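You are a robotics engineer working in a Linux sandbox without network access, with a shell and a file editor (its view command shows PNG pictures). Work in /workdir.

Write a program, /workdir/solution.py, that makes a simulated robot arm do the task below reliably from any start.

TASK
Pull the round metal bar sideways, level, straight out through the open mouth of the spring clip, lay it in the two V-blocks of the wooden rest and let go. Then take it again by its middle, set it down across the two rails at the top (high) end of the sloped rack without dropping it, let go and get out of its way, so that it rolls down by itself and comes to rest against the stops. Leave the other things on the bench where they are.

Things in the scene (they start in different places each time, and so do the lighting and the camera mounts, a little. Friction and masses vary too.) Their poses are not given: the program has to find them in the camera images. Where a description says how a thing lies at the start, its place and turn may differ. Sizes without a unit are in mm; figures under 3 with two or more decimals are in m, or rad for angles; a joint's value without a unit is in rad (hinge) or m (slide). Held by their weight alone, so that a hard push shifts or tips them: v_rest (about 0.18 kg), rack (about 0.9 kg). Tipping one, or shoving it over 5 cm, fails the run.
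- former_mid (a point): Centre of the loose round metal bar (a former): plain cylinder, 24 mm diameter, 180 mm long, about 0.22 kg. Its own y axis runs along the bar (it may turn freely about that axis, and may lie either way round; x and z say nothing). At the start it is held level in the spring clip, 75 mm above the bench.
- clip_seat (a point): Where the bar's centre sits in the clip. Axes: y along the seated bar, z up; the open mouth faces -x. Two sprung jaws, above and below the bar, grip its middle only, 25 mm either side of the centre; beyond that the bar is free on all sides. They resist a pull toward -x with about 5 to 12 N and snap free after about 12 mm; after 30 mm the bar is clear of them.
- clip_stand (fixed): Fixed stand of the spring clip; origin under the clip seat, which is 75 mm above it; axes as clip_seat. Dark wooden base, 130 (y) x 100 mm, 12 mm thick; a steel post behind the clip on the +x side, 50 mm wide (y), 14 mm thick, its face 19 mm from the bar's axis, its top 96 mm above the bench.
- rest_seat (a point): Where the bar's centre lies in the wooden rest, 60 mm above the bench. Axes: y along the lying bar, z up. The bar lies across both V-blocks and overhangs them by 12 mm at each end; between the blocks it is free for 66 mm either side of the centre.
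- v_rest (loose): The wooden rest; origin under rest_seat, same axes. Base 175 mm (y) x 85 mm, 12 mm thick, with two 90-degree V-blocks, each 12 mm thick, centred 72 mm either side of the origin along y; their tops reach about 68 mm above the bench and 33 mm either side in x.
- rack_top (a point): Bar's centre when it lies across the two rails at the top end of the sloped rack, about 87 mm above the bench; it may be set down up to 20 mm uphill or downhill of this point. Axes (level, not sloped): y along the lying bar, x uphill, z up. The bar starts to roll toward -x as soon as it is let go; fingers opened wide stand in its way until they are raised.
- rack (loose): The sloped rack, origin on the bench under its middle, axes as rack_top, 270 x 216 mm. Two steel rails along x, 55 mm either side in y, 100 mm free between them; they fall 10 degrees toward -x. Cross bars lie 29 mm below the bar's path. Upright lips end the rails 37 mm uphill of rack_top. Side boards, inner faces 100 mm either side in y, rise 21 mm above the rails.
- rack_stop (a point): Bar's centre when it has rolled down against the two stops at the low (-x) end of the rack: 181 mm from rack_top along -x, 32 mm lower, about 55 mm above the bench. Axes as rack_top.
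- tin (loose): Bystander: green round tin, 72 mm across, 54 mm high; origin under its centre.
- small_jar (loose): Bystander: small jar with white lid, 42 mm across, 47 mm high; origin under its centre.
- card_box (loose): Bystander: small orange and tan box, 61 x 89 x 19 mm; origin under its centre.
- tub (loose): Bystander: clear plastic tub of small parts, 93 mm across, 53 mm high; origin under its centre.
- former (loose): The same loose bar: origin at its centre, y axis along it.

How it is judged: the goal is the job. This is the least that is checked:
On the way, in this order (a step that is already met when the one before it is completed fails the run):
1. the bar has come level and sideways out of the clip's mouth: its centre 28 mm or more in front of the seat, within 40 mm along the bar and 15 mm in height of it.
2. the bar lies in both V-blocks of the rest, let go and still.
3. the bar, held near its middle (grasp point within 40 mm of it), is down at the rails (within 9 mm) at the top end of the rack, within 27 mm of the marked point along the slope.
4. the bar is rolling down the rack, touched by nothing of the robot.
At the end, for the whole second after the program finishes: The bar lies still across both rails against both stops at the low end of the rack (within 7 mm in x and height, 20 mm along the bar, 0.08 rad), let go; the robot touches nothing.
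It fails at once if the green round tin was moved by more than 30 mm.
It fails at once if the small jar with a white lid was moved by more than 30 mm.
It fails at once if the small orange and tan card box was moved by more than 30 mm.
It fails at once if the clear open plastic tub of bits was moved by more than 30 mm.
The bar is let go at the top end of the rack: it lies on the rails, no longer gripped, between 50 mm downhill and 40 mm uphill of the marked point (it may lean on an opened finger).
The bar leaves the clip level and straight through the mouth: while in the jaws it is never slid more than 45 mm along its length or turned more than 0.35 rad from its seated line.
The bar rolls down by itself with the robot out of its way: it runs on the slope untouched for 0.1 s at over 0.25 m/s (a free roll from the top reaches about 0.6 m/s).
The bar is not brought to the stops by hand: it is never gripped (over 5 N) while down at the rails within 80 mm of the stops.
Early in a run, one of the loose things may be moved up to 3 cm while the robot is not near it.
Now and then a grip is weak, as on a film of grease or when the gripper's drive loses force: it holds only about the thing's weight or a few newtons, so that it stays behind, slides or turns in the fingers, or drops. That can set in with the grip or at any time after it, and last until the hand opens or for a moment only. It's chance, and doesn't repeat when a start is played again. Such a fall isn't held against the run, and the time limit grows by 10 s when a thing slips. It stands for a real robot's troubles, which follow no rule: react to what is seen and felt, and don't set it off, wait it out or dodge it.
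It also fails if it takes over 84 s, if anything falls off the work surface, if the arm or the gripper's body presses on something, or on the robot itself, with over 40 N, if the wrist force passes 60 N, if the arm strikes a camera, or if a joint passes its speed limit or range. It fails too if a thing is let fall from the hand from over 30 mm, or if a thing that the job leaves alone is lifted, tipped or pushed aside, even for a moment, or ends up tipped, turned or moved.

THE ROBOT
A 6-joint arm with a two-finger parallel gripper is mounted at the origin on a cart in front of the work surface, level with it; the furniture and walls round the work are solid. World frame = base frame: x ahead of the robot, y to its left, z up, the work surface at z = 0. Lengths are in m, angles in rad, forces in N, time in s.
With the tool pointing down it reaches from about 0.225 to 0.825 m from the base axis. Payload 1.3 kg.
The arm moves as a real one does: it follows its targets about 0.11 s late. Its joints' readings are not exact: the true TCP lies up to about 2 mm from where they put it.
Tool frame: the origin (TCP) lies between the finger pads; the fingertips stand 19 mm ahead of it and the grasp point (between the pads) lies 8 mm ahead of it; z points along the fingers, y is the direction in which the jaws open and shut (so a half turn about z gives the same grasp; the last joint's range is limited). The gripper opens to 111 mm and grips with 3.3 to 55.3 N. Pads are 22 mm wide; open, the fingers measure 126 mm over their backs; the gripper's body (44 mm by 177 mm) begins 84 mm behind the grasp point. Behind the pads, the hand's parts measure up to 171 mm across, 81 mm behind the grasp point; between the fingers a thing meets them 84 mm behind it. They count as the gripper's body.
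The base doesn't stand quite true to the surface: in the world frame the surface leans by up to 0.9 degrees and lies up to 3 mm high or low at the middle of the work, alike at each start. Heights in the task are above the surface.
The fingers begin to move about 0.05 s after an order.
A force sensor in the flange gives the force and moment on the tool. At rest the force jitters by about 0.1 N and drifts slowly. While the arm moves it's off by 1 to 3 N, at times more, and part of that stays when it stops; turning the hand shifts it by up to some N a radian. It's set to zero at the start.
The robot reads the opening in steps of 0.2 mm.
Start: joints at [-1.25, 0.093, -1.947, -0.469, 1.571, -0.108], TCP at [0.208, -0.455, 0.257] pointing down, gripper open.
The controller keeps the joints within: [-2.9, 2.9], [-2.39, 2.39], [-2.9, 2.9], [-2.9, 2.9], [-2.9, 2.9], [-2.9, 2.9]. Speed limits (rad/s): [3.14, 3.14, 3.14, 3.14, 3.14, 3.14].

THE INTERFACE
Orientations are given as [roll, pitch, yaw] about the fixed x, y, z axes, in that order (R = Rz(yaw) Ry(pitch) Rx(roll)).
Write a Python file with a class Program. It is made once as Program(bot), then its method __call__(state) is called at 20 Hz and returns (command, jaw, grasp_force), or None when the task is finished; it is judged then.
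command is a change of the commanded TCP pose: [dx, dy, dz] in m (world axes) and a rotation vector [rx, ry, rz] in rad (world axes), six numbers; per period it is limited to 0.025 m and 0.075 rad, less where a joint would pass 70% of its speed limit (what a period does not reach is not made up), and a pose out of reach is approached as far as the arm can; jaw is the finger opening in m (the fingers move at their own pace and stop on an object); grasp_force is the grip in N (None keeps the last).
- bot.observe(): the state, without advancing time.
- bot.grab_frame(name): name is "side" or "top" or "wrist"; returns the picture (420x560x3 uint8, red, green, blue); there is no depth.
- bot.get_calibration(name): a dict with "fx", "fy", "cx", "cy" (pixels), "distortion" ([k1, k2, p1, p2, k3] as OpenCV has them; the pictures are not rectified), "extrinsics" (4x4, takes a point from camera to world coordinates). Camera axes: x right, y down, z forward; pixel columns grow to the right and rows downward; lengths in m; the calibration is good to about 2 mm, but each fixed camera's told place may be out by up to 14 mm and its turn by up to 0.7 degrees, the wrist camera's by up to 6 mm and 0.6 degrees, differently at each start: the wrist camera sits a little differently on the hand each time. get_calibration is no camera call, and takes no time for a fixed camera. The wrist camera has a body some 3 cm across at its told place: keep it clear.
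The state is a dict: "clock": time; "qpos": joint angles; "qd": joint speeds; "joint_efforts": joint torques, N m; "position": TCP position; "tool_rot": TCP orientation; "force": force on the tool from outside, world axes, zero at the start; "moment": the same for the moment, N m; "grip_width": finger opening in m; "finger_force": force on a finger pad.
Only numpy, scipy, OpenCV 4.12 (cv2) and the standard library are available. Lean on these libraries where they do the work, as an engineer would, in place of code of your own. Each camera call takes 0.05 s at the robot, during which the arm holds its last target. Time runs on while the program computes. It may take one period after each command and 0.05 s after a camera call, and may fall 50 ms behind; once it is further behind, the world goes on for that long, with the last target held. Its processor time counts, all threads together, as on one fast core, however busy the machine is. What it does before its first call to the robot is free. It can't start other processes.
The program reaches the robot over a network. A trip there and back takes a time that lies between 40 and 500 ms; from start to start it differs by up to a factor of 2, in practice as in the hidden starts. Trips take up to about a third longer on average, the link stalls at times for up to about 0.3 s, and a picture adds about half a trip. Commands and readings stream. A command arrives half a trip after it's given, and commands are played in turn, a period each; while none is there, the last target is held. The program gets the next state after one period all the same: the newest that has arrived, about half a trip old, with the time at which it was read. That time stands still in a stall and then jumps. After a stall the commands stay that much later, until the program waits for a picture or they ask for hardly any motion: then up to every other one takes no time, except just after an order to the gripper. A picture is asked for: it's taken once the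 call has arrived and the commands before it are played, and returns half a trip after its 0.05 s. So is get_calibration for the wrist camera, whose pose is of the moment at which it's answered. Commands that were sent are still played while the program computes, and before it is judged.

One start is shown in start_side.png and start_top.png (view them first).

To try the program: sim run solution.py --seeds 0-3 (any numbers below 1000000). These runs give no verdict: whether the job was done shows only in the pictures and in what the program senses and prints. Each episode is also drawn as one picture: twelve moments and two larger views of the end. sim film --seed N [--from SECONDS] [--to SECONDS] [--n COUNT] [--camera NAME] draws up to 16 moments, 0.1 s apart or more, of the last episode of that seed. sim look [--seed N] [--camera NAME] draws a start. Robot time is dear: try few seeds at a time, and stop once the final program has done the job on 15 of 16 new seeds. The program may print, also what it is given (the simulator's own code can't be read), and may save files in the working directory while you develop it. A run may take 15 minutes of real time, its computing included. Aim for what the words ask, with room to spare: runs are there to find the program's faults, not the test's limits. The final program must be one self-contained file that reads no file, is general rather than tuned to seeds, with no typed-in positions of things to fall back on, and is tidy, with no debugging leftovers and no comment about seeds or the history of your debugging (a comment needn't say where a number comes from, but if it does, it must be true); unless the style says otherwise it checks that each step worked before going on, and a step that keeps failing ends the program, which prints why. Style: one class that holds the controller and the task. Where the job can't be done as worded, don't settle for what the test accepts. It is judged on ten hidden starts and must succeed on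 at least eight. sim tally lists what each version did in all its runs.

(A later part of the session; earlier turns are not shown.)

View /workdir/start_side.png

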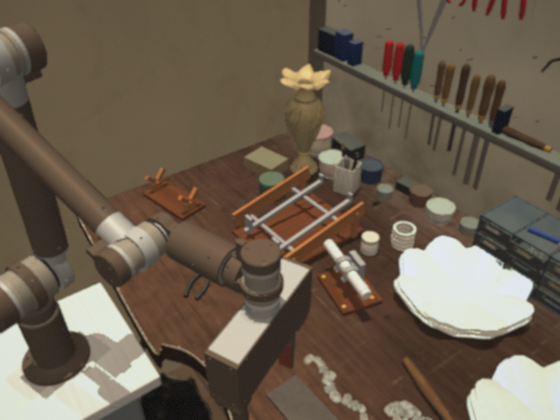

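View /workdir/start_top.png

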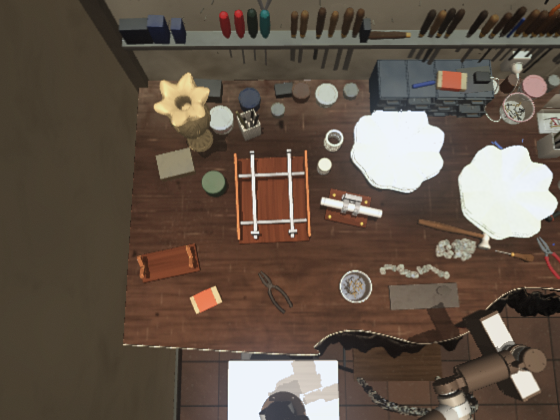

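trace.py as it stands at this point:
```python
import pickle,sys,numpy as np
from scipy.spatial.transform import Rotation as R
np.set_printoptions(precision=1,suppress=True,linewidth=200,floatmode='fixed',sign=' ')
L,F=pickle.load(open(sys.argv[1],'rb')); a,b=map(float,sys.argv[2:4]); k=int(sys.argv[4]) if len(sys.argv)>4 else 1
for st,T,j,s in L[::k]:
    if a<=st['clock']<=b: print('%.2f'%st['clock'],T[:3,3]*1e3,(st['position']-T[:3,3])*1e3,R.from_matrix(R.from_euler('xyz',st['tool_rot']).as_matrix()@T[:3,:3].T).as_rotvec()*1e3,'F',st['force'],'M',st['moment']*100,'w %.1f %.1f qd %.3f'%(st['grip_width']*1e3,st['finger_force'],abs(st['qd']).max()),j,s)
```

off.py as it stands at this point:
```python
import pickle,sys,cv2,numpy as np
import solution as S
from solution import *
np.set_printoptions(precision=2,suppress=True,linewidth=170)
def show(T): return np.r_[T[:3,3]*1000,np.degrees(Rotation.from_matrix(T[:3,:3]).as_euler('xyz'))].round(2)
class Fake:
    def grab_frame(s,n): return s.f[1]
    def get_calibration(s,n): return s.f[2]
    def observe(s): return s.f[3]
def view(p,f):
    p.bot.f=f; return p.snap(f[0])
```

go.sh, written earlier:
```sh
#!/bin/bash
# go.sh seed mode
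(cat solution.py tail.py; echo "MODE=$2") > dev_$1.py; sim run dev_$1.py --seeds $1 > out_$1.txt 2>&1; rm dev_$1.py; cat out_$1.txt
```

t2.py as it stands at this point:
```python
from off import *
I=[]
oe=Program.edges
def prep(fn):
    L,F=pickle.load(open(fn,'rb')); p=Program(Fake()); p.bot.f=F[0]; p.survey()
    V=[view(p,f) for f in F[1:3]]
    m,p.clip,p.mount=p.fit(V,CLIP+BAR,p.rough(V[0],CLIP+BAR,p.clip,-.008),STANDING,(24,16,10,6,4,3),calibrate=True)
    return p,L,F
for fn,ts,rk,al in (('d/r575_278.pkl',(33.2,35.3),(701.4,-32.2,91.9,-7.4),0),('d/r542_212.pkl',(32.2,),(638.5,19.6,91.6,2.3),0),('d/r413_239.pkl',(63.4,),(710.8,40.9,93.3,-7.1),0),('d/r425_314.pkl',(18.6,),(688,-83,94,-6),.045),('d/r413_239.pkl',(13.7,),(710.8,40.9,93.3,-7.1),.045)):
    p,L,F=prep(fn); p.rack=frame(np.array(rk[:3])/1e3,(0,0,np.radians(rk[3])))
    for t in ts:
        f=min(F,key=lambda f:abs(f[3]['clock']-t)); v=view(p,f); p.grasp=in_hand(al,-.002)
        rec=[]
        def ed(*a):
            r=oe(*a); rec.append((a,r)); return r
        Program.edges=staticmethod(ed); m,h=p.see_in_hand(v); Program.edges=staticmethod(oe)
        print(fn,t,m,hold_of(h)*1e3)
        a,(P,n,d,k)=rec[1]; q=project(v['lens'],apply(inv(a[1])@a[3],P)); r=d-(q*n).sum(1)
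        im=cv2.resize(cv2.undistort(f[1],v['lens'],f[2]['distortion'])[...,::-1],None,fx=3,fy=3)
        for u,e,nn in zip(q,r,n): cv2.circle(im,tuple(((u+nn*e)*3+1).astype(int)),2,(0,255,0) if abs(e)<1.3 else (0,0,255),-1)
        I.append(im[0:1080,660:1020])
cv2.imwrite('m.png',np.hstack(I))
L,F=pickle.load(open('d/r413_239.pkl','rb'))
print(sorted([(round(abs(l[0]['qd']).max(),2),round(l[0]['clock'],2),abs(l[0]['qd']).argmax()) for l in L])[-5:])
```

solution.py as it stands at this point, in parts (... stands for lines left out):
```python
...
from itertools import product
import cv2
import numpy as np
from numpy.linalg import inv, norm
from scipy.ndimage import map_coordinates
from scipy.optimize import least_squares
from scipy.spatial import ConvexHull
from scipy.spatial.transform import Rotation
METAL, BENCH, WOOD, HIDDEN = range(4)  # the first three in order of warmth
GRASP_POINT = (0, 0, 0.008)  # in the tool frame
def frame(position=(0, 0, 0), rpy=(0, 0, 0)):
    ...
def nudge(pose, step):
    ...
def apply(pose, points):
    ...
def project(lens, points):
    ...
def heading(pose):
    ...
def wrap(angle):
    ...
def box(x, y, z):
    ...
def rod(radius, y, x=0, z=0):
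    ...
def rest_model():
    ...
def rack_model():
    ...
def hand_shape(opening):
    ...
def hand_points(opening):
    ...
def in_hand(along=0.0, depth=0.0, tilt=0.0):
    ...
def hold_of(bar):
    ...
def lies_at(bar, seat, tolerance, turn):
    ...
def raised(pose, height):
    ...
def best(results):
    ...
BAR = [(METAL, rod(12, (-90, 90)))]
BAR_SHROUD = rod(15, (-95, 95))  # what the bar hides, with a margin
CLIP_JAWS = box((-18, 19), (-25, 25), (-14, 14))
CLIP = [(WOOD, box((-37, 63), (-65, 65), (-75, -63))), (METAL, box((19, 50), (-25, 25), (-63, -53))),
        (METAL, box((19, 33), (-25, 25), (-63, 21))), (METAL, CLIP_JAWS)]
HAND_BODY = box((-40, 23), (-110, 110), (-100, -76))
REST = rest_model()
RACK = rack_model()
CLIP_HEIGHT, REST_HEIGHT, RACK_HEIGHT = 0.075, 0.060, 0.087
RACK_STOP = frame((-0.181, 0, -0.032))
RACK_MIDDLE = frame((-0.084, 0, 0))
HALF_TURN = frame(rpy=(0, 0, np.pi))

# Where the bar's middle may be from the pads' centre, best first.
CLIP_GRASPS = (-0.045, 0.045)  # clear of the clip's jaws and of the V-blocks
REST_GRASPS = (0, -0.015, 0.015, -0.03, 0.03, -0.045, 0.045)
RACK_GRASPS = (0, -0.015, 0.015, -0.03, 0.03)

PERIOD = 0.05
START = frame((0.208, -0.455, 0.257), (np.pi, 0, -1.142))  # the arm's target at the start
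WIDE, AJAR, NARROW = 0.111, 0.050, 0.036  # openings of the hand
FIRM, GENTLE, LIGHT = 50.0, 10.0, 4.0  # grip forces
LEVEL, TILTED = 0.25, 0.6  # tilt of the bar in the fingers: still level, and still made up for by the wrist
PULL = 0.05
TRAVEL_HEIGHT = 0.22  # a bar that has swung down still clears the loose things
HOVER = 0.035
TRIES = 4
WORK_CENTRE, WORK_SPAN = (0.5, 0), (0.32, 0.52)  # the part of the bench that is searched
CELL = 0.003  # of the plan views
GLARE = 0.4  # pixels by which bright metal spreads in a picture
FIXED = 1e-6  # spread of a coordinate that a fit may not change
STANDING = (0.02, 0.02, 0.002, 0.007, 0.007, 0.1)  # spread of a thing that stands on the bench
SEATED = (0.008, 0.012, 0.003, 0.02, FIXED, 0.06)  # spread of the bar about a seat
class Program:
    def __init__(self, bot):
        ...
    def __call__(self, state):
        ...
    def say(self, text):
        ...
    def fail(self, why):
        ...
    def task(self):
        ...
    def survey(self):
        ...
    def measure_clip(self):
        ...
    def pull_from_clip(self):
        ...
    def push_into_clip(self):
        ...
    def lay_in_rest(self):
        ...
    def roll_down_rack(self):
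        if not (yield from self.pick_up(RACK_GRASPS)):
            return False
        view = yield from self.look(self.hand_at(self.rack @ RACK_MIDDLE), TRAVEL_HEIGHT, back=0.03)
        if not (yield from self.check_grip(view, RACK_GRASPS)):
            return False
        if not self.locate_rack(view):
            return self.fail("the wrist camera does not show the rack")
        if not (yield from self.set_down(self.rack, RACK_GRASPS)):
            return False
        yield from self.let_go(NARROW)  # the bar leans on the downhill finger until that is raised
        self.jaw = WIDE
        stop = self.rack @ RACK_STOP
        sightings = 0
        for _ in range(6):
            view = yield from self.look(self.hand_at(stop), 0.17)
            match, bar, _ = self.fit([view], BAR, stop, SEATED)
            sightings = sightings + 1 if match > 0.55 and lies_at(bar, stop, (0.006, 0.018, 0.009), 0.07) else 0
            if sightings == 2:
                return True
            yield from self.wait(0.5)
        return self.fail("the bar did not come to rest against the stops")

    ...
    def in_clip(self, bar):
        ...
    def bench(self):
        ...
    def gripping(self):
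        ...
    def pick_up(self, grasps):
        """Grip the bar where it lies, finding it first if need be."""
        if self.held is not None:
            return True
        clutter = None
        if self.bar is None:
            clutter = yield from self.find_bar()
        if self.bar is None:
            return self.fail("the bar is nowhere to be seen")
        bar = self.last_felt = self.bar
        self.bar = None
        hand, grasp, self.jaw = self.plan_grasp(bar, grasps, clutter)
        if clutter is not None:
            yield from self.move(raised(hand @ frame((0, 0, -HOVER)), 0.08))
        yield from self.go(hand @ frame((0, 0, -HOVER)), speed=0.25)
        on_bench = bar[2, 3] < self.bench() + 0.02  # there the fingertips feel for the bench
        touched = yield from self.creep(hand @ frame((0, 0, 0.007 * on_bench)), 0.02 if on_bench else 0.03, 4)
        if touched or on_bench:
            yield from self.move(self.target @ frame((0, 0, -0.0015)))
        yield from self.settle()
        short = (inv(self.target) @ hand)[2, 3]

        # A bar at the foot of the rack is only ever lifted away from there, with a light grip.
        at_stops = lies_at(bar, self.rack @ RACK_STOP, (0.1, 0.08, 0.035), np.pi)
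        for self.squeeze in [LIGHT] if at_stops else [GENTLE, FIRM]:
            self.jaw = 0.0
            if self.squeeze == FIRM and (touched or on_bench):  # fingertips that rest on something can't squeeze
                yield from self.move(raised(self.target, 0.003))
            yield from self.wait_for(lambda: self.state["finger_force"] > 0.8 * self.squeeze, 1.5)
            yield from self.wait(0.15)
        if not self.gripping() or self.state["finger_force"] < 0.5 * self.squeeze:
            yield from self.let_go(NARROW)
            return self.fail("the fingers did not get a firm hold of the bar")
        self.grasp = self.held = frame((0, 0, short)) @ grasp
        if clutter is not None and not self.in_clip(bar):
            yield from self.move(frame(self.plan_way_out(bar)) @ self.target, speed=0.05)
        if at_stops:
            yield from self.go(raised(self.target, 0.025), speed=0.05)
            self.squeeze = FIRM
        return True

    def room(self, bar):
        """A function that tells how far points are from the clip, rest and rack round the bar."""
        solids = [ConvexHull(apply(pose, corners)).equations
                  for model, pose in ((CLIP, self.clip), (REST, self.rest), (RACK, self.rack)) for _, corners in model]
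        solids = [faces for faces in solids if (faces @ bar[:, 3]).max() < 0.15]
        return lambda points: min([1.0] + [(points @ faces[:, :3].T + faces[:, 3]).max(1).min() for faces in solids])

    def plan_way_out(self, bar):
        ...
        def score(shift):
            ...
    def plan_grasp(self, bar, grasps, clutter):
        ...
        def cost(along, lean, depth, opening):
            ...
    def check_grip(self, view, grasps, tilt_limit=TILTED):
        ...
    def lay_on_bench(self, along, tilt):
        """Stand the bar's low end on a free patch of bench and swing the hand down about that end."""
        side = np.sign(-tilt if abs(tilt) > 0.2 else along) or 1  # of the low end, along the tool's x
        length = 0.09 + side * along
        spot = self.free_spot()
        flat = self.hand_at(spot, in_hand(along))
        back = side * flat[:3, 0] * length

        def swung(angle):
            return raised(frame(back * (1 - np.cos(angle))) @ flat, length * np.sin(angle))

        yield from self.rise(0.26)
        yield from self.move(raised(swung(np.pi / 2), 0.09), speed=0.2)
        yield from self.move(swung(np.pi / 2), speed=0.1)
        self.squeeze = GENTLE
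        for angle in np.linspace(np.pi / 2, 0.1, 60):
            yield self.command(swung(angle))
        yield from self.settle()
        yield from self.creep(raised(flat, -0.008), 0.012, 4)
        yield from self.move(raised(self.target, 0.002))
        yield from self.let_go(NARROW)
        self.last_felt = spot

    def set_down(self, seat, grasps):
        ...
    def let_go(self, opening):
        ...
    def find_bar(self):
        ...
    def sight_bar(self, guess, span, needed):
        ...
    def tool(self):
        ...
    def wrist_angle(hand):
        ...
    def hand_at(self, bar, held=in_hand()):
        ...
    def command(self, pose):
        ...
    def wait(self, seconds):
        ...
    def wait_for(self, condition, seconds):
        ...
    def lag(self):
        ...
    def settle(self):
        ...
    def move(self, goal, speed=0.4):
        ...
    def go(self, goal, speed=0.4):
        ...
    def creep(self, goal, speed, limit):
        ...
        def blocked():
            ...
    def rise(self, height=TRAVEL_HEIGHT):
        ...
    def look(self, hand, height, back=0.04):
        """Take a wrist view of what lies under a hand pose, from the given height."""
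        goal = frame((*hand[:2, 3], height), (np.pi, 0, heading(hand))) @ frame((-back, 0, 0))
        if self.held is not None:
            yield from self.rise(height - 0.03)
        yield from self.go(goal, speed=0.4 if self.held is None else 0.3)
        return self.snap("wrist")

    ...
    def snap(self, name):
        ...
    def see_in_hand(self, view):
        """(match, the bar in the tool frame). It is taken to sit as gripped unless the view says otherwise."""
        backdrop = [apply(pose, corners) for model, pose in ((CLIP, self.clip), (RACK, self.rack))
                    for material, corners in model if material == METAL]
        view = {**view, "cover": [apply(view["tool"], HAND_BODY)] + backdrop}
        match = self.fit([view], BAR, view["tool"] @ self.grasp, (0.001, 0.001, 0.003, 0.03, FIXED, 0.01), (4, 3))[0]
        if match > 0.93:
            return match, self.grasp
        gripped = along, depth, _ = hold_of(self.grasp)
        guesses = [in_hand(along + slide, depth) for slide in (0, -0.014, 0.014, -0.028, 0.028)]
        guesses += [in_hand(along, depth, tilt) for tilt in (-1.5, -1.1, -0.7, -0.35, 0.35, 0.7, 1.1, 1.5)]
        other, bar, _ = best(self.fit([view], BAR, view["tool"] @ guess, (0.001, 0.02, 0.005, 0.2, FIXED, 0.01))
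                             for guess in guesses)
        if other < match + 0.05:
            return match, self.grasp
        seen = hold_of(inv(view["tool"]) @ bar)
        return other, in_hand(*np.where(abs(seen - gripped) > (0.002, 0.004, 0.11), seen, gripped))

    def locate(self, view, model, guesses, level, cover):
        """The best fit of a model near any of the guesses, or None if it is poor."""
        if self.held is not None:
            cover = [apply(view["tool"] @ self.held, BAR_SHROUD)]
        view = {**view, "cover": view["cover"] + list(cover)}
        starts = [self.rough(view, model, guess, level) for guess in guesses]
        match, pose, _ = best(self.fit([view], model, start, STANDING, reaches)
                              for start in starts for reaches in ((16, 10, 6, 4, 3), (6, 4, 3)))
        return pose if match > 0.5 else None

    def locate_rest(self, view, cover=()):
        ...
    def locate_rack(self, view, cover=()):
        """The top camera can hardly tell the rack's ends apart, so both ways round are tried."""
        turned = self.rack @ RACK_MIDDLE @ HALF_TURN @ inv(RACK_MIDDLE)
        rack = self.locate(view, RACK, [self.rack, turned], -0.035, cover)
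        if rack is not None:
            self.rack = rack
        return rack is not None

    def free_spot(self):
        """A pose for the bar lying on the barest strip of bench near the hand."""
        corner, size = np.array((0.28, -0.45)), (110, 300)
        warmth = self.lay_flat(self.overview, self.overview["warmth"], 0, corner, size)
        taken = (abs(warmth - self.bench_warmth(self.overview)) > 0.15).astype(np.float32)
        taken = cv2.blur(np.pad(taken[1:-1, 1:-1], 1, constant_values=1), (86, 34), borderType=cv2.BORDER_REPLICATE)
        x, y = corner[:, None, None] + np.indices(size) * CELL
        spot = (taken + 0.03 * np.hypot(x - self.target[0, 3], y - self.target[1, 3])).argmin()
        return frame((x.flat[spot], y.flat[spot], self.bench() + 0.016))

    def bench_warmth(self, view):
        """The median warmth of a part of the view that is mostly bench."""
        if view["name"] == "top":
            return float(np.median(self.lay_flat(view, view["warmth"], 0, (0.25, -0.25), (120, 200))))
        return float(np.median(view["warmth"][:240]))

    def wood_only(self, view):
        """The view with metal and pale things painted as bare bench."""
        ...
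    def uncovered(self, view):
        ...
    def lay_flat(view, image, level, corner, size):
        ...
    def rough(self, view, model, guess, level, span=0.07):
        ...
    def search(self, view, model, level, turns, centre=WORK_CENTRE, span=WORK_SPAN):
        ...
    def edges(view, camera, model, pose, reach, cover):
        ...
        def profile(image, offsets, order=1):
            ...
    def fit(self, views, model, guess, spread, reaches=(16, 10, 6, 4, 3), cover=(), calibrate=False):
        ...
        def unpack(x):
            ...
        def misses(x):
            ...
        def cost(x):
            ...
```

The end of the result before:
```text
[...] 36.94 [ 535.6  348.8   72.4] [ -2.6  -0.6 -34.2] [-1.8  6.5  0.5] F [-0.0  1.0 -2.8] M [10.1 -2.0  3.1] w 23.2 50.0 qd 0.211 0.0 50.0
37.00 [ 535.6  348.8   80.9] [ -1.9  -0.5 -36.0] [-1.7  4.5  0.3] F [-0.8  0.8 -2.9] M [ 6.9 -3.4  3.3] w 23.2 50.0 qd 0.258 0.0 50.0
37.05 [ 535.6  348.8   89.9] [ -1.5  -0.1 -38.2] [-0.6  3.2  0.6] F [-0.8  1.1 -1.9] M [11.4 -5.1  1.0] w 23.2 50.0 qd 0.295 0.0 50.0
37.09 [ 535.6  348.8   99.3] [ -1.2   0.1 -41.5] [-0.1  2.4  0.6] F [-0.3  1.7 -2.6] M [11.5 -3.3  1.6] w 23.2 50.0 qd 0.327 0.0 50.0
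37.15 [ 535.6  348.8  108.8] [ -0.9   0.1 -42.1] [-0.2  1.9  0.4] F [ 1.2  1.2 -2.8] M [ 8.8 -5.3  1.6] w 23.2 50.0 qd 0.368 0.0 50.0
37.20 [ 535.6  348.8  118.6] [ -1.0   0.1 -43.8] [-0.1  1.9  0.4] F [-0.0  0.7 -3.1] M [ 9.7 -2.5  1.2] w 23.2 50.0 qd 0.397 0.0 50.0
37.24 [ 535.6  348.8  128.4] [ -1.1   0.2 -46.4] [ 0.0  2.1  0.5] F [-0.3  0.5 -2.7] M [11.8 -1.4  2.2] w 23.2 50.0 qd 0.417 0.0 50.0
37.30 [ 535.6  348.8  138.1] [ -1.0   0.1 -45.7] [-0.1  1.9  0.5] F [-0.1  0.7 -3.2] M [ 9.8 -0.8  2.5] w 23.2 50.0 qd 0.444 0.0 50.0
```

```bash
cd /workdir; python3 trace.py d/r413_239.pkl 17.5 23 3 | cut -c1-170
```

```text
17.59 [ 533.8  404.0  248.7] [  6.1 -50.7  -3.9] [-130.2  -53.2  -26.0] F [ -3.2 -22.8   0.2] M [-511.2   60.5    1.7] w 23.2 50.0 qd 0.363 0.0 50.0
17.75 [ 535.0  405.0  248.3] [ 14.1 -34.7  -0.1] [-89.9 -49.6 -36.8] F [  0.4 -16.1   0.2] M [-323.3  -36.1  -10.9] w 23.0 50.0 qd 1.321 0.0 50.0
17.89 [ 535.0  405.0  244.4] [-1.4 -0.0  2.8] [ -6.0  -0.9 -11.4] F [-1.6  0.2 -2.3] M [-61.2   5.3  -8.0] w 22.8 50.0 qd 0.276 0.0 50.0
18.05 [ 535.0  405.0  236.3] [ 0.7 -1.7 10.0] [-1.5  3.1  3.6] F [-0.7 -0.8 -2.3] M [-45.4   4.0   4.0] w 22.8 50.0 qd 0.101 0.0 50.0
18.20 [ 535.0  405.0  224.7] [  2.6   0.6  21.0] [ 0.5 -8.7  6.2] F [-0.9 -2.0 -0.8] M [-98.4   6.7  11.9] w 22.8 50.0 qd 0.146 0.0 50.0
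18.35 [ 535.0  405.0  210.9] [  1.9   0.4  23.3] [ -0.2  -5.8 -10.3] F [-0.7 -2.3 -1.5] M [-95.2   3.1  -0.3] w 22.8 50.0 qd 0.190 0.0 50.0
18.50 [ 535.0  405.0  196.3] [ 1.0 -0.0 23.3] [-0.5 -2.3 -6.9] F [-0.5 -1.5 -1.9] M [-93.5  -2.2  -0.3] w 22.8 50.0 qd 0.237 0.0 50.0
18.65 [ 535.0  405.0  182.5] [ 0.7 -0.3 22.1] [-0.6 -0.8 -4.3] F [-0.4 -3.0 -1.9] M [-90.1  -3.3   0.3] w 22.8 50.0 qd 0.245 0.0 50.0
18.80 [ 535.0  405.0  170.9] [ 0.5 -0.4 19.1] [-0.5 -0.1 -2.9] F [ 0.0 -1.7 -1.4] M [-92.4  -4.9   1.4] w 22.8 50.0 qd 0.232 0.0 50.0
18.95 [ 535.0  405.0  162.8] [ 0.1 -0.1 14.3] [-1.1  0.1 -1.3] F [ 0.4 -2.1 -1.6] M [-95.9  -3.1   2.2] w 22.8 50.0 qd 0.194 0.0 50.0
19.09 [ 535.0  405.0  158.9] [-0.1 -0.0  8.7] [-1.0  0.2 -0.7] F [-0.7 -2.5 -1.4] M [-98.5  -5.2   0.7] w 22.8 50.0 qd 0.140 0.0 50.0
19.24 [ 535.0  401.6  158.6] [-0.1  3.4  2.6] [-0.8  0.2 -0.3] F [-0.5 -2.2 -1.7] M [-100.3   -4.9    3.5] w 22.8 50.0 qd 0.070 0.0 10.0
19.39 [ 535.0  391.6  157.9] [-3.6 20.0  2.2] [ 16.1   6.3  11.2] F [ 0.2  0.6 -1.5] M [-1.7 -2.5  1.7] w 23.6 10.0 qd 0.151 0.0 10.0
19.55 [ 535.0  381.6  156.5] [-9.2 27.3 -3.7] [ 12.4  18.4  21.2] F [-1.9  1.6 -3.0] M [ 19.3  13.4   2.6] w 23.6 10.0 qd 0.271 0.0 10.0
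19.69 [ 535.0  371.7  154.4] [-2.2 18.3 -1.5] [-9.6  2.1 11.6] F [ 0.6 -0.5 -2.2] M [-26.2 -22.2   2.8] w 23.6 10.0 qd 0.194 0.0 10.0
19.84 [ 535.0  362.0  151.6] [  3.2  11.3   3.0] [-6.8 -2.0 -3.9] F [ 1.2 -0.6 -2.4] M [-22.9 -17.0   2.9] w 23.6 10.0 qd 0.360 0.0 10.0
19.99 [ 535.0  352.6  148.0] [  1.0  13.7   5.1] [-0.2  1.0 -4.0] F [-0.3  1.0 -2.3] M [-4.1 -0.6  3.5] w 23.6 10.0 qd 0.153 0.0 10.0
20.14 [ 535.0  343.4  143.7] [  0.6  13.8   6.9] [-1.9 -1.2 -1.8] F [-0.4  0.8 -1.4] M [-6.4 -6.6  1.4] w 23.6 10.0 qd 0.151 0.0 10.0
20.29 [ 535.0  334.6  138.8] [  0.4  13.6   8.0] [-1.6 -1.1 -1.2] F [-0.3  0.8 -2.0] M [-7.8 -5.1  1.4] w 23.6 10.0 qd 0.146 0.0 10.0
20.44 [ 535.0  326.2  133.2] [  0.1  13.6   9.1] [-0.6 -0.6 -0.3] F [ 0.1  0.8 -1.6] M [-6.5 -4.4  2.6] w 23.6 10.0 qd 0.144 0.0 10.0
20.60 [ 535.0  318.2  127.0] [-0.1 12.6  9.8] [-0.2 -0.4  0.0] F [-0.3  1.3 -2.6] M [-6.6 -3.2  3.2] w 23.6 10.0 qd 0.140 0.0 10.0
20.75 [ 535.0  310.8  120.2] [  0.9  13.3  13.3] [ 6.5 -4.3  6.3] F [-1.0 -0.2  1.9] M [-8.1 14.0  6.3] w 23.6 10.0 qd 0.164 0.0 10.0
20.89 [ 535.0  303.8  112.9] [  1.4  11.5  16.0] [ 2.3 -8.0  2.3] F [-0.5  0.3  0.5] M [-7.7 -2.9  1.8] w 23.6 10.0 qd 0.147 0.0 10.0
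21.05 [ 535.0  297.4  105.1] [  1.3  10.5  18.0] [  3.3 -10.1   1.3] F [-0.3  0.4  1.3] M [-3.1 -6.3 -0.5] w 23.6 10.0 qd 0.156 0.0 10.0
21.19 [ 535.0  291.6   96.9] [-0.0  9.7 15.7] [ 1.2 -3.1  0.8] F [-0.9  0.8 -0.3] M [-4.0 -3.2  1.5] w 23.6 10.0 qd 0.167 0.0 10.0
21.34 [ 535.0  286.5   88.2] [-0.1  8.7 14.8] [ 0.2 -1.0  0.5] F [-1.1  0.6  0.7] M [-2.6 -5.7  2.2] w 23.6 10.0 qd 0.171 0.0 10.0
21.50 [ 535.0  282.0   79.1] [-0.2  7.4 14.2] [-0.1  0.1  0.3] F [ 0.0  0.4 -0.8] M [-1.0 -2.3  1.7] w 23.6 10.0 qd 0.176 0.0 10.0
21.65 [ 535.0  278.2   69.8] [-0.2  6.4 14.5] [-0.1  0.2  0.2] F [-0.6  0.0 -0.1] M [-1.6 -5.5  1.7] w 23.6 10.0 qd 0.179 0.0 10.0
21.79 [ 535.0  275.1   60.2] [-0.1  5.6 15.5] [ 0.2  0.2  0.1] F [-1.0  0.3 -0.2] M [-2.0 -6.4  0.8] w 23.6 10.0 qd 0.180 0.0 10.0
21.94 [ 535.0  272.7   50.4] [-0.1  4.5 15.8] [ 0.3  0.2  0.1] F [ 0.3  0.3  0.2] M [-0.8 -3.5  3.9] w 23.6 10.0 qd 0.178 0.0 10.0
22.10 [ 535.0  271.1   40.4] [-0.1  3.2 15.6] [ 0.4  0.1  0.1] F [-0.1  0.8 -1.0] M [ 0.1 -2.9  2.8] w 23.6 10.0 qd 0.179 0.0 10.0
22.24 [ 535.0  270.7   37.1] [-0.1  2.0  9.7] [ 1.9  0.6 -0.1] F [-0.3  0.7 -0.3] M [ 1.1 -6.5  2.5] w 23.6 10.0 qd 0.174 0.0 10.0
22.40 [ 535.0  270.7   37.1] [-1.3  1.4  0.5] [ 5.8  5.4 -7.6] F [-0.6  0.3 -1.5] M [-1.4 -1.4  1.4] w 23.6 10.0 qd 0.054 0.0 10.0
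22.54 [ 535.0  270.7   37.1] [-0.8  1.9  0.6] [ 7.3  2.6 -2.5] F [-0.3  0.6 -1.0] M [14.8 -2.7  0.3] w 23.6 10.0 qd 0.016 0.0 10.0
22.70 [ 535.0  270.7   36.5] [-0.5  1.3  1.1] [ 3.9  1.3 -0.3] F [-0.3  1.0 -1.2] M [13.6 -1.2  1.8] w 23.6 10.0 qd 0.013 0.0 10.0
22.84 [ 535.0  270.6   34.7] [-0.4  1.0  2.9] [ 2.3  0.6  0.7] F [-0.5  0.9 -0.9] M [14.8 -2.0  2.5] w 23.6 10.0 qd 0.006 0.0 10.0
22.99 [ 535.0  270.5   32.9] [-0.1  0.8  3.6] [ 0.9 -0.3  3.3] F [-0.2  0.7 -0.5] M [11.3 -5.6  0.4] w 23.6 10.0 qd 0.030 0.0 10.0
```

```bash
cd /workdir; python3 - <<'E'
s=open('solution.py').read()
def rep(a,b,n=1):
    global s
    assert s.count(a)==n,(a,s.count(a)); s=s.replace(a,b)
def cut(a,b,new):
    global s
    i=s.index(a); j=s.index(b,i); s=s[:i]+new+s[j:]
rep("CLIP_GRASPS = (-0.045, 0.045)  # clear of the clip's jaws and of the V-blocks","""# Those for the clip clear its jaws and the V-blocks; with the long end under the camera a tilt shows best.
CLIP_GRASPS = (0.044, 0.047, 0.05, -0.044, -0.047, -0.05)""")
rep("(0, -0.015, 0.015, -0.03, 0.03, -0.045, 0.045)","(0, 0.015, -0.015, 0.03, -0.03, 0.044, -0.044)")
rep("(0, -0.015, 0.015, -0.03, 0.03)","(0, 0.015, -0.015, 0.03, -0.03)")
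rep("FIRM, GENTLE, LIGHT = 50.0","FIRM, GENTLE, LIGHT = 55.0")
rep("HOVER = 0.035\n","SIDE_LIMIT = 0.46  # the hand and what it carries are kept to the right of this y, clear of the wall\nHOVER = 0.035\n")
rep("""@ frame((-back, 0, 0))
""","""@ frame((-back, 0, 0))
        load = HAND_BODY if self.held is None else np.vstack([HAND_BODY, apply(self.held, BAR_SHROUD)])
        goal[1, 3] -= max(apply(goal, load)[:, 1].max() - SIDE_LIMIT, 0)
""")
rep("""        return lambda points: min([1.0] + [(points @ faces[:, :3].T + faces[:, 3]).max(1).min() for faces in solids])""",
"""        solids.append(np.array([(0, -1, 0, SIDE_LIMIT + 0.015)]))
        return lambda points: min((points @ faces[:, :3].T + faces[:, 3]).max(1).min() for faces in solids)""")
rep("from the clip, rest and rack round the bar","from the clip, rest, rack and wall round the bar")
rep("np.array((0.28, -0.45)), (110, 300)","np.array((0.28, -0.34)), (110, 227)")
rep("self.target @ frame((0, 0, -0.0015))","self.target @ frame((0, 0, -0.003))")
rep("raised(self.target, 0.003))","raised(self.target, 0.004))")
rep("raised(self.target, 0.002))","raised(self.target, 0.003))")
rep("(0.006, 0.018, 0.009), 0.07","(0.007, 0.018, 0.009), 0.07")
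cut("        other, bar, _ = best(self.fit([view], BAR, view","    def locate(self",'''        results = [(match + 0.03, gripped)]
        for guess in guesses:
            match, bar, _ = self.fit([view], BAR, view["tool"] @ guess, (0.001, 0.02, 0.005, 0.2, FIXED, 0.01))
            seen = hold_of(inv(view["tool"]) @ bar)
            change = abs(seen - gripped)
            doubt = min(2 * change[0], 0.04) + min(0.24 * change[2], 0.06)
            results.append((match - doubt, np.where(change > (0.002, 0.004, 0.08), seen, gripped)))
        match, hold = best(results)
        return match, in_hand(*hold)

''')
open('solution.py','w').write(s)
E
cat > t2.py <<'E'
from off import *
def prep(fn):
    L,F=pickle.load(open(fn,'rb')); p=Program(Fake()); p.bot.f=F[0]; p.survey(); c0=p.clip
    V=[view(p,f) for f in F[1:3]]
    m,p.clip,p.mount=p.fit(V,CLIP+BAR,p.rough(V[0],CLIP+BAR,p.clip,-.008),STANDING,(24,16,10,6,4,3),calibrate=True)
    p.overview['camera']=frame((*(p.clip-c0)[:2,3],0))@p.overview['camera']
    return p,L,F
I=[]
for fn,t,al in (('d/r413_239.pkl',13.7,-.045),('d/r452_275.pkl',18,-.045),('d/r542_243.pkl',13,-.045),('d/r569_282.pkl',34,.015),('d/r425_314.pkl',18.6,.045),('d/r560_312.pkl',65.5,0)):
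    p,L,F=prep(fn); f=min(F,key=lambda f:abs(f[3]['clock']-t)); p.grasp=in_hand(al,-.002)
    m,h=p.see_in_hand(view(p,f)); print(fn,m,hold_of(h)*1e3)
    im=F[0][1][...,::-1].copy()
    for y in (-.3,0,.3):
        p.target=frame((.5,y,.2)); sp=p.free_spot(); print('  ',show(sp))
        q=project(p.overview['lens'],apply(inv(p.overview['camera'])@sp,BAR[0][1])); cv2.polylines(im,[cv2.convexHull(q.astype(np.int32))],True,(0,255,0))
    I.append(im)
cv2.imwrite('m.png',np.vstack([np.hstack(I[:3]),np.hstack(I[3:])]))
E
python3 t2.py
```

View /workdir/m.png

```text
d/r413_239.pkl 0.926202765032308 [-45.    -2.   278.03]
   [433.   -25.    15.59   0.     0.     0.  ]
   [433.    -1.    15.59   0.     0.     0.  ]
   [433.    77.    15.59   0.     0.     0.  ]
d/r452_275.pkl 0.9126393405904565 [ -53.47    3.6  1623.97]
   [382.   29.   15.3   0.    0.    0. ]
   [382.   29.   15.3   0.    0.    0. ]
   [382.   29.   15.3   0.    0.    0. ]
d/r542_243.pkl 0.9382550392956462 [-45.    -2.   448.95]
   [ 454.   -208.     15.84    0.      0.      0.  ]
   [ 454.   -208.     15.84    0.      0.      0.  ]
   [412.   209.    15.84   0.     0.     0.  ]
d/r569_282.pkl 0.9091601869632057 [  17.26   -2.   -353.66]
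   [334.   -43.    16.53   0.     0.     0.  ]
   [334.    -1.    16.53   0.     0.     0.  ]
   [334.    17.    16.53   0.     0.     0.  ]
d/r425_314.pkl 0.9343062200956938 [45. -2. -0.]
   [550.   179.    15.25   0.     0.     0.  ]
   [550.   179.    15.25   0.     0.     0.  ]
   [553.   209.    15.25   0.     0.     0.  ]
d/r560_312.pkl 0.6895744680851064 [-0. -2. -0.]
   [ 475.  -199.    14.6    0.     0.     0. ]
   [ 475.  -199.    14.6    0.     0.     0. ]
   [ 475.  -199.    14.6    0.     0.     0. ]
```

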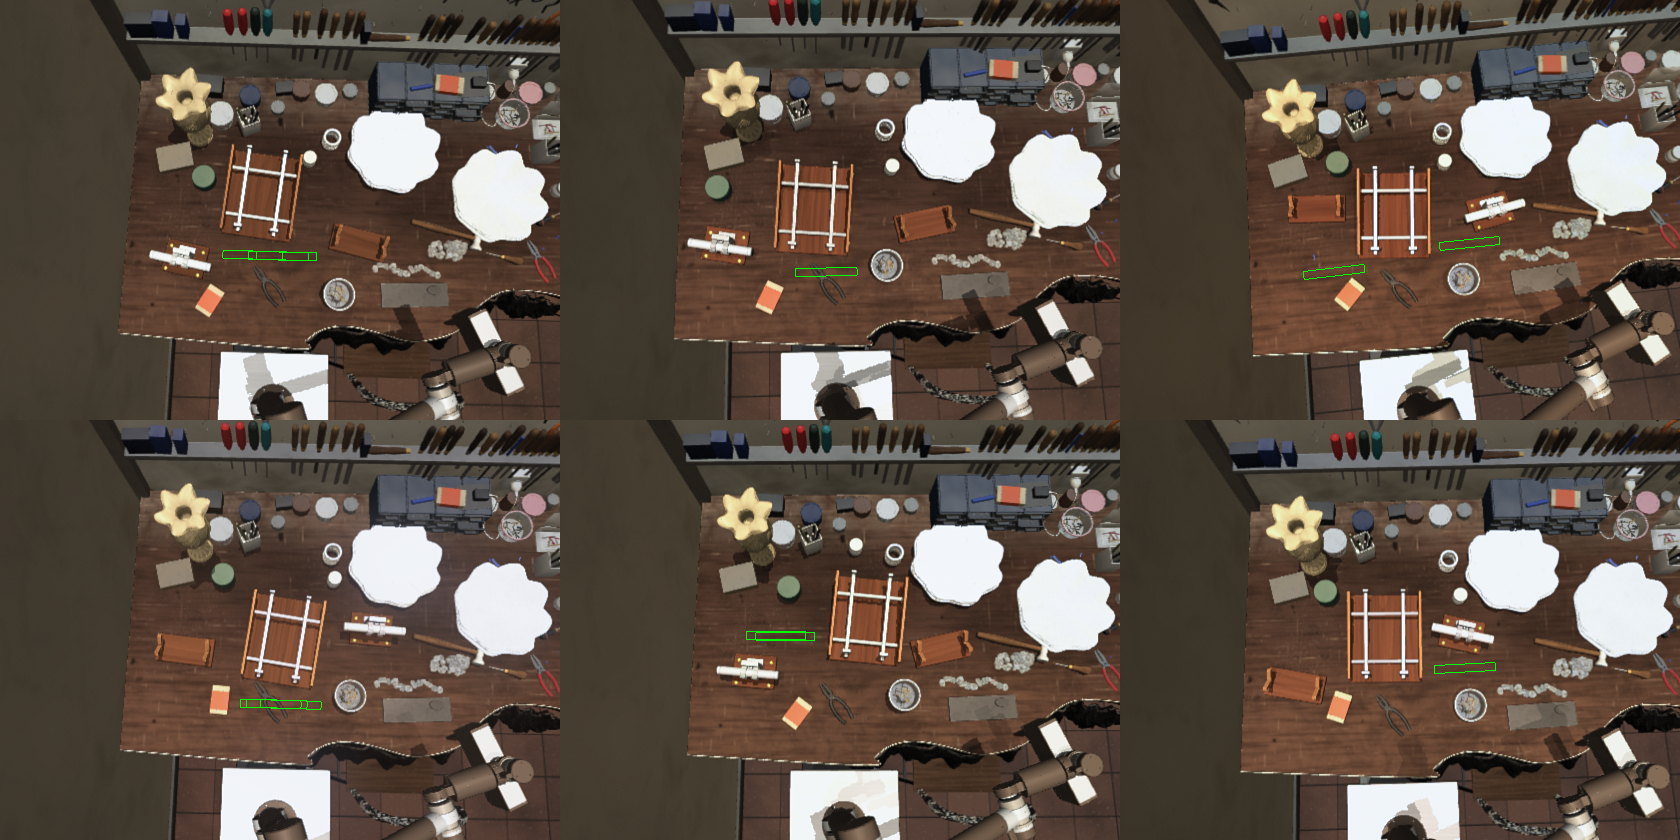

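```bash
cd /workdir; python3 - <<'E'
s=open('solution.py').read()
def cut(a,b,new):
    global s
    i=s.index(a); j=s.index(b,i); s=s[:i]+new+s[j:]
cut("    def free_spot","    def bench_warmth",'''    def free_spot(self):
        """A pose for the bar, lying along y on bare bench with as much room round it as there is."""
        corner, size = np.array((0.2, -0.42)), (160, 280)
        warmth = self.lay_flat(self.overview, self.overview["warmth"], 0, corner, size)
        bare = (abs(warmth - self.bench_warmth(self.overview)) < 0.15).astype(np.uint8)
        bare = np.pad(cv2.medianBlur(bare, 3)[1:-1, 1:-1], 1)
        room = cv2.erode(cv2.distanceTransform(bare, cv2.DIST_L2, 5), np.ones((1, round(0.18 / CELL)))) * CELL
        x, y = corner[:, None, None] + np.indices(size) * CELL
        room[abs(y) > SIDE_LIMIT - 0.23] = 0  # the swing takes this much room
        spot = (np.minimum(room, 0.06) - 0.02 * np.hypot(x - self.target[0, 3], y - self.target[1, 3])).argmax()
        return frame((x.flat[spot], y.flat[spot], self.bench() + 0.016))

''')
open('solution.py','w').write(s)
E
python3 t2.py >/dev/null;  ./go.sh 17 "(1,0.003,'weak',30)"; ./go.sh 18 "(1,0.012,'drop',0.3)"; ./go.sh 19 "(1,0.35,'weak',0.12)"
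```

View /workdir/m.png

```text
seed 17: ran (85.83 s, 2.51 s of it while the program computed)
  peaks (forces smoothed over 0.04 s; joint_speed as a share of its limit): {'wrist_N': 12.16, 'joint_speed': 0.44}
  printed:
    d/r509_281.pkl
    [  9.0 s] done: measure the clip
       9.0 fit measure_clip 5 [89 42] [520.4 290.5  74.9  -0.3   0.7  12.5] [ 0.3 -3.1 -0.1 -0.3  0.7 -0. ]
       9.0 fit measure_clip 1 [100] [519.6 293.8  76.5  -0.4   0.7  12.5] [-0.   3.4  1.6 -0.2  0.   0. ]
       plan [510.2 336.8  82.1 179.3  -0.4 -77.5] [44.  0.  6.] 0.05
       11.6 creep False [-0.1  0.3  0.6]
       INJECT (1, 0.003, 'weak', 30) 13.1083 [506.5 334.4  82.3]
       13.2 finger force 3.3 width 23.8
    [ 14.2 s] the bar has turned or slid in the fingers
       14.2 fit see_in_hand 1 [51 90 96 90 95 90 89 88 97 98 50 88  3 72] [ 468.7  292.7   59.1  -24.6   -0.8 -167.7] [-0.2 -5.7 -5.7 -4.9 -0.  -0.3]
       24.9 creep True [0.9 0.5 7.6]
       29.0 fit sight_bar 1 [99 99 99 99 99 99 99 99 99] [254.6 155.   13.7  -0.9  -0.   -0.1] [ 0.4 -1.2 -1.3 -0.9 -0.  -0.1]
       plan [ 254.7  199.2   23.  -180.    -0.9  -90.1] [44.  0. 10.] 0.05
       33.5 creep False [-0.1  0.3  0.5]
    [ 35.9 s] the fingers did not get a firm hold of the bar
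       38.8 fit sight_bar 1 [100 100 100 100 100 100 100 100 100] [253.1 154.9  13.2  -0.6  -0.2  -1. ] [ 1.3  0.3 -1.8 19.4  0.1 -0.9]
       plan [ 253.9  199.    22.7 -179.8   -0.6  -91. ] [44.  0. 10.] 0.05
       43.3 creep False [-0.4  0.6  0.5]
       way out [0. 0. 5.]
       49.1 fit see_in_hand 1 [100] [ 471.7  280.3  110.    -1.5   -0.7 -167.8] [-0.2 -0.  -3.1 -1.8 -0.  -0.4]
       52.4 creep False [0.9 0.  3.2]
    [ 55.8 s] done: pull the bar from the clip
       55.8 fit see_in_hand 1 [98] [ 472.6  278.2   74.3   -1.5   -0.7 -168.1] [-0.1 -0.  -3.2 -1.8 -0.  -0.4]
       60.0 fit see_in_hand 1 [94] [ 456.4 -292.4  211.1   -1.8   -0.  -175.7] [-0.2 -0.  -3.3 -1.8 -0.  -0.3]
       60.0 fit locate 7 [87 88] [ 547.4 -292.5   60.6   -0.     0.  -177.9] [-2.8  1.4  0.6 -0.   0.  -0.7]
       61.7 fit see_in_hand 1 [100] [ 547.6 -292.4   93.    -1.8    0.1 -178.2] [-0.1 -0.  -3.3 -1.8 -0.  -0.4]
       63.8 creep True [ 0.4 -0.2 21.1]
    [ 66.5 s] done: lay the bar in the rest
       66.5 fit lay_in_rest 1 [100] [ 546.7 -289.7   64.5   -0.2    0.  -177.6] [ 0.6 -2.9  3.9 -0.2  0.   0.3]
       66.5 fit lay_in_rest 7 [94] [ 547.1 -290.3   62.2   -0.1    0.1 -177.5] [ 0.2 -2.2  1.6 -0.1  0.   0.4]
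       plan [ 546.7 -289.7   70.5 -180.     0.2  -87.6] [0. 0. 6.] 0.05
       69.0 creep False [-0.1  0.3  0.5]
       73.1 fit see_in_hand 1 [91 89 92 69 78 71 12 91 93 90 90 91 15 11] [ 605.6   25.1  217.1   -1.7   -0.  -176.8] [-0.4 -2.2  2.2 38.4  0.  -0. ]
       73.1 fit locate 11 [72 72 29 29] [708.1  14.1  92.4   0.1   0.2   1.9] [-1.9 -3.7  5.4  0.1  0.2 -1.4]
       75.1 fit see_in_hand 1 [94] [ 708.5   12.8  129.9    0.2   -0.2 -178.1] [-0.4  1.1  1.8  0.1 -0.   0. ]
       77.8 creep True [ 1.1  0.2 11.9]
       82.0 fit roll_down_rack 1 [82] [523.9   6.1  59.3  -0.1   0.2   2. ] [-3.2 -1.9 -1.8 -0.2  0.   0.1]
    [ 84.4 s] done: roll the bar down the rack
       84.4 fit roll_down_rack 1 [82] [523.9   6.1  59.3  -0.1   0.2   2. ] [-3.2 -1.9 -1.8 -0.2  0.   0.1]
seed 17 drawn, picture: /workdir/pics/film_23_17.png
1 run
seed 18: ran (43.48 s, 2.05 s of it while the program computed)
  peaks (forces smoothed over 0.04 s; joint_speed as a share of its limit): {'wrist_N': 24.25, 'joint_speed': 0.58}
  printed:
    d/r485_342.pkl
    [  7.4 s] done: measure the clip
       7.4 fit measure_clip 5 [91 47] [ 479.1 -228.5   75.2   -0.1    0.3   -1.2] [ 1.9 -5.9  0.2 -0.1  0.3  0.1]
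       7.4 fit measure_clip 1 [100] [ 479.2 -226.2   78.    -0.3    0.3   -1.1] [ 0.   2.3  2.8 -0.2  0.   0. ]
       plan [ 478.3 -273.2   84.2 -179.7    0.3   88.9] [47.  0.  6.] 0.05
       10.2 creep False [0.  0.5 0.5]
       INJECT (1, 0.012, 'drop', 0.3) 11.9667 [ 468.3 -269.3   82.1]
       12.2 finger force 25.3 width 23.4
       12.2 finger force 0.0 width 25.7
    [ 13.1 s] the bar has slipped out of the hand
       16.1 fit sight_bar 1 [93 92 92 92 92 92 92 92 92] [ 428.2 -237.3   19.1   -2.7    0.     3.6] [ 2.8  2.9  4.1 -2.7  0.   1.4]
       plan [ 428.  -280.9   30.7  162.8    2.7   93.6] [44.  0. 10.] 0.05
       19.9 creep True [-3.8  0.3 12.8]
    [ 22.6 s] the fingers did not get a firm hold of the bar
       25.7 fit sight_bar 1 [95 95 94 94 95 95 94 95 95] [ 428.1 -236.8   18.6   -3.1    0.1    4. ] [-0.2  1.9  4.5 16.9 -0.1  0.4]
       plan [ 428.2 -280.3   30.5  162.9    3.1   94. ] [44.  0. 10.] 0.05
       29.6 creep True [-3.7  0.  12.9]
    [ 32.3 s] the fingers did not get a firm hold of the bar
       35.4 fit sight_bar 1 [94 95 94 94 95 94 94 95 94] [ 427.8 -237.3   19.    -2.5    1.1    4.3] [  8.4  27.1 -49.7  17.4  -0.8   5.5]
       plan [ 428.3 -281.    30.5  163.9    2.5   94.3] [44.  0. 10.] 0.05
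       39.4 creep True [-3.4 -0.1 12.7]
    [ 42.1 s] the fingers did not get a firm hold of the bar
    [ 42.1 s] giving up: could not pull the bar from the clip in 4 tries
seed 18 drawn, picture: /workdir/pics/film_24_18.png
1 run
seed 19: ran (69.74 s, 2.13 s of it while the program computed)
  peaks (forces smoothed over 0.04 s; joint_speed as a share of its limit): {'wrist_N': 13.91, 'joint_speed': 0.49}
  printed:
    d/r560_212.pkl
    [  9.8 s] done: measure the clip
       9.8 fit measure_clip 5 [86 40] [551.4 266.   74.1  -0.3   0.4 -15.7] [ 4.8  1.2 -0.9 -0.3  0.4  2.7]
       9.8 fit measure_clip 1 [97] [552.1 268.4  76.7  -0.4   0.4 -15.7] [ 0.   2.4  2.6 -0.1  0.   0. ]
       plan [ 564.   310.7   82.4  179.6   -0.4 -105.7] [44.  0.  6.] 0.05
       12.6 creep False [-0.   0.3  0.6]
       14.7 finger force 16.4 width 23.6
       14.7 finger force 55.0 width 23.0
    [ 15.3 s] done: pull the bar from the clip
       15.3 fit see_in_hand 1 [100] [503.7 282.1  72.9  -2.3  -0.4 163.7] [ 0.1 -0.  -4.6 -2.6 -0.  -0.5]
       INJECT (1, 0.35, 'weak', 0.12) 17.6083 [480.1  93.7 205.8]
       17.7 finger force 3.3 width 23.8
       17.9 finger force 55.0 width 23.0
    [ 19.3 s] the bar has turned or slid in the fingers
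       19.3 fit see_in_hand 1 [ 37  92  27  94  93  59  94  94 100  92  61  48   9  71] [ 435.6 -211.6  188.7  -39.7   -0.1  179.8] [-0.2 -7.3 -2.1  0.4  0.  -0.2]
       24.1 finger force 10.0 width 23.6
       29.1 creep True [1.  0.5 6.7]
       33.4 fit sight_bar 1 [95 95 95 95 95 94 95 95 94] [250.7 152.9  14.2  -1.2  -0.1  -0.5] [-0.5 -0.  -0.9 18.8  0.1 -0.5]
       plan [ 250.7  153.    20.2 -179.9   -1.2  -90.5] [0. 0. 6.] 0.05
       37.6 creep True [-0.1  0.5  2.5]
       way out [0. 0. 5.]
       43.3 fit see_in_hand 1 [96] [ 435.8 -183.   214.2   -0.3   -0.   179.8] [-0.3 -0.4 -1.6 -0.3 -0.  -0.2]
       43.3 fit locate 7 [97 97] [ 519.6 -229.1   61.5    0.     0.  -179.2] [4.9 0.9 1.5 0.  0.  6. ]
       45.1 fit see_in_hand 1 [97] [ 519.8 -229.1   95.4   -0.6    0.  -179.5] [-0.3 -0.4 -1.7 -0.6 -0.  -0.2]
       47.1 creep True [ 0.9 -0.3 17.8]
    [ 50.9 s] done: lay the bar in the rest
       50.9 fit lay_in_rest 1 [94] [ 520.  -229.5   63.7   -0.1    0.  -179.4] [-0.4  0.3  2.3 -0.1 -0.  -0.2]
       50.9 fit lay_in_rest 7 [89] [ 520.1 -229.    61.3   -0.     0.  -179.3] [-0.5 -0.2 -0.2 -0.   0.  -0.1]
       plan [ 520.  -229.5   69.7 -180.     0.1  -89.4] [0. 0. 6.] 0.05
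       54.8 creep False [-0.1  0.3  0.5]
       59.5 fit see_in_hand 1 [71 68 66 66 68 69 13 53 68 68 68 69  6 17] [635.8  43.5 215.   -0.4  -0.  178.6] [-0.3  0.1  0.5 -0.2 -0.  -0.2]
       59.5 fit locate 11 [84 84 30 31] [686.2   6.2  91.8  -0.2  -0.   -2.1] [-6.6  0.4  4.8 -0.2 -0.   0.8]
       61.5 fit see_in_hand 1 [95] [686.7   6.4 128.3   0.    0.1 177.9] [-0.3  0.2  0.5 -0.1 -0.  -0. ]
       64.2 creep True [ 1.2  0.4 11.8]
       67.3 fit roll_down_rack 1 [83] [504.2  12.3  58.2  -0.3  -0.   -2.1] [-1.1 -0.5 -1.6 -0.1  0.   0. ]
    [ 68.3 s] done: roll the bar down the rack
       68.3 fit roll_down_rack 1 [82] [504.2  12.   58.2  -0.3  -0.   -2.1] [-1.1 -0.8 -1.5 -0.1  0.   0. ]
seed 19 drawn, picture: /workdir/pics/film_25_19.png
1 run
```

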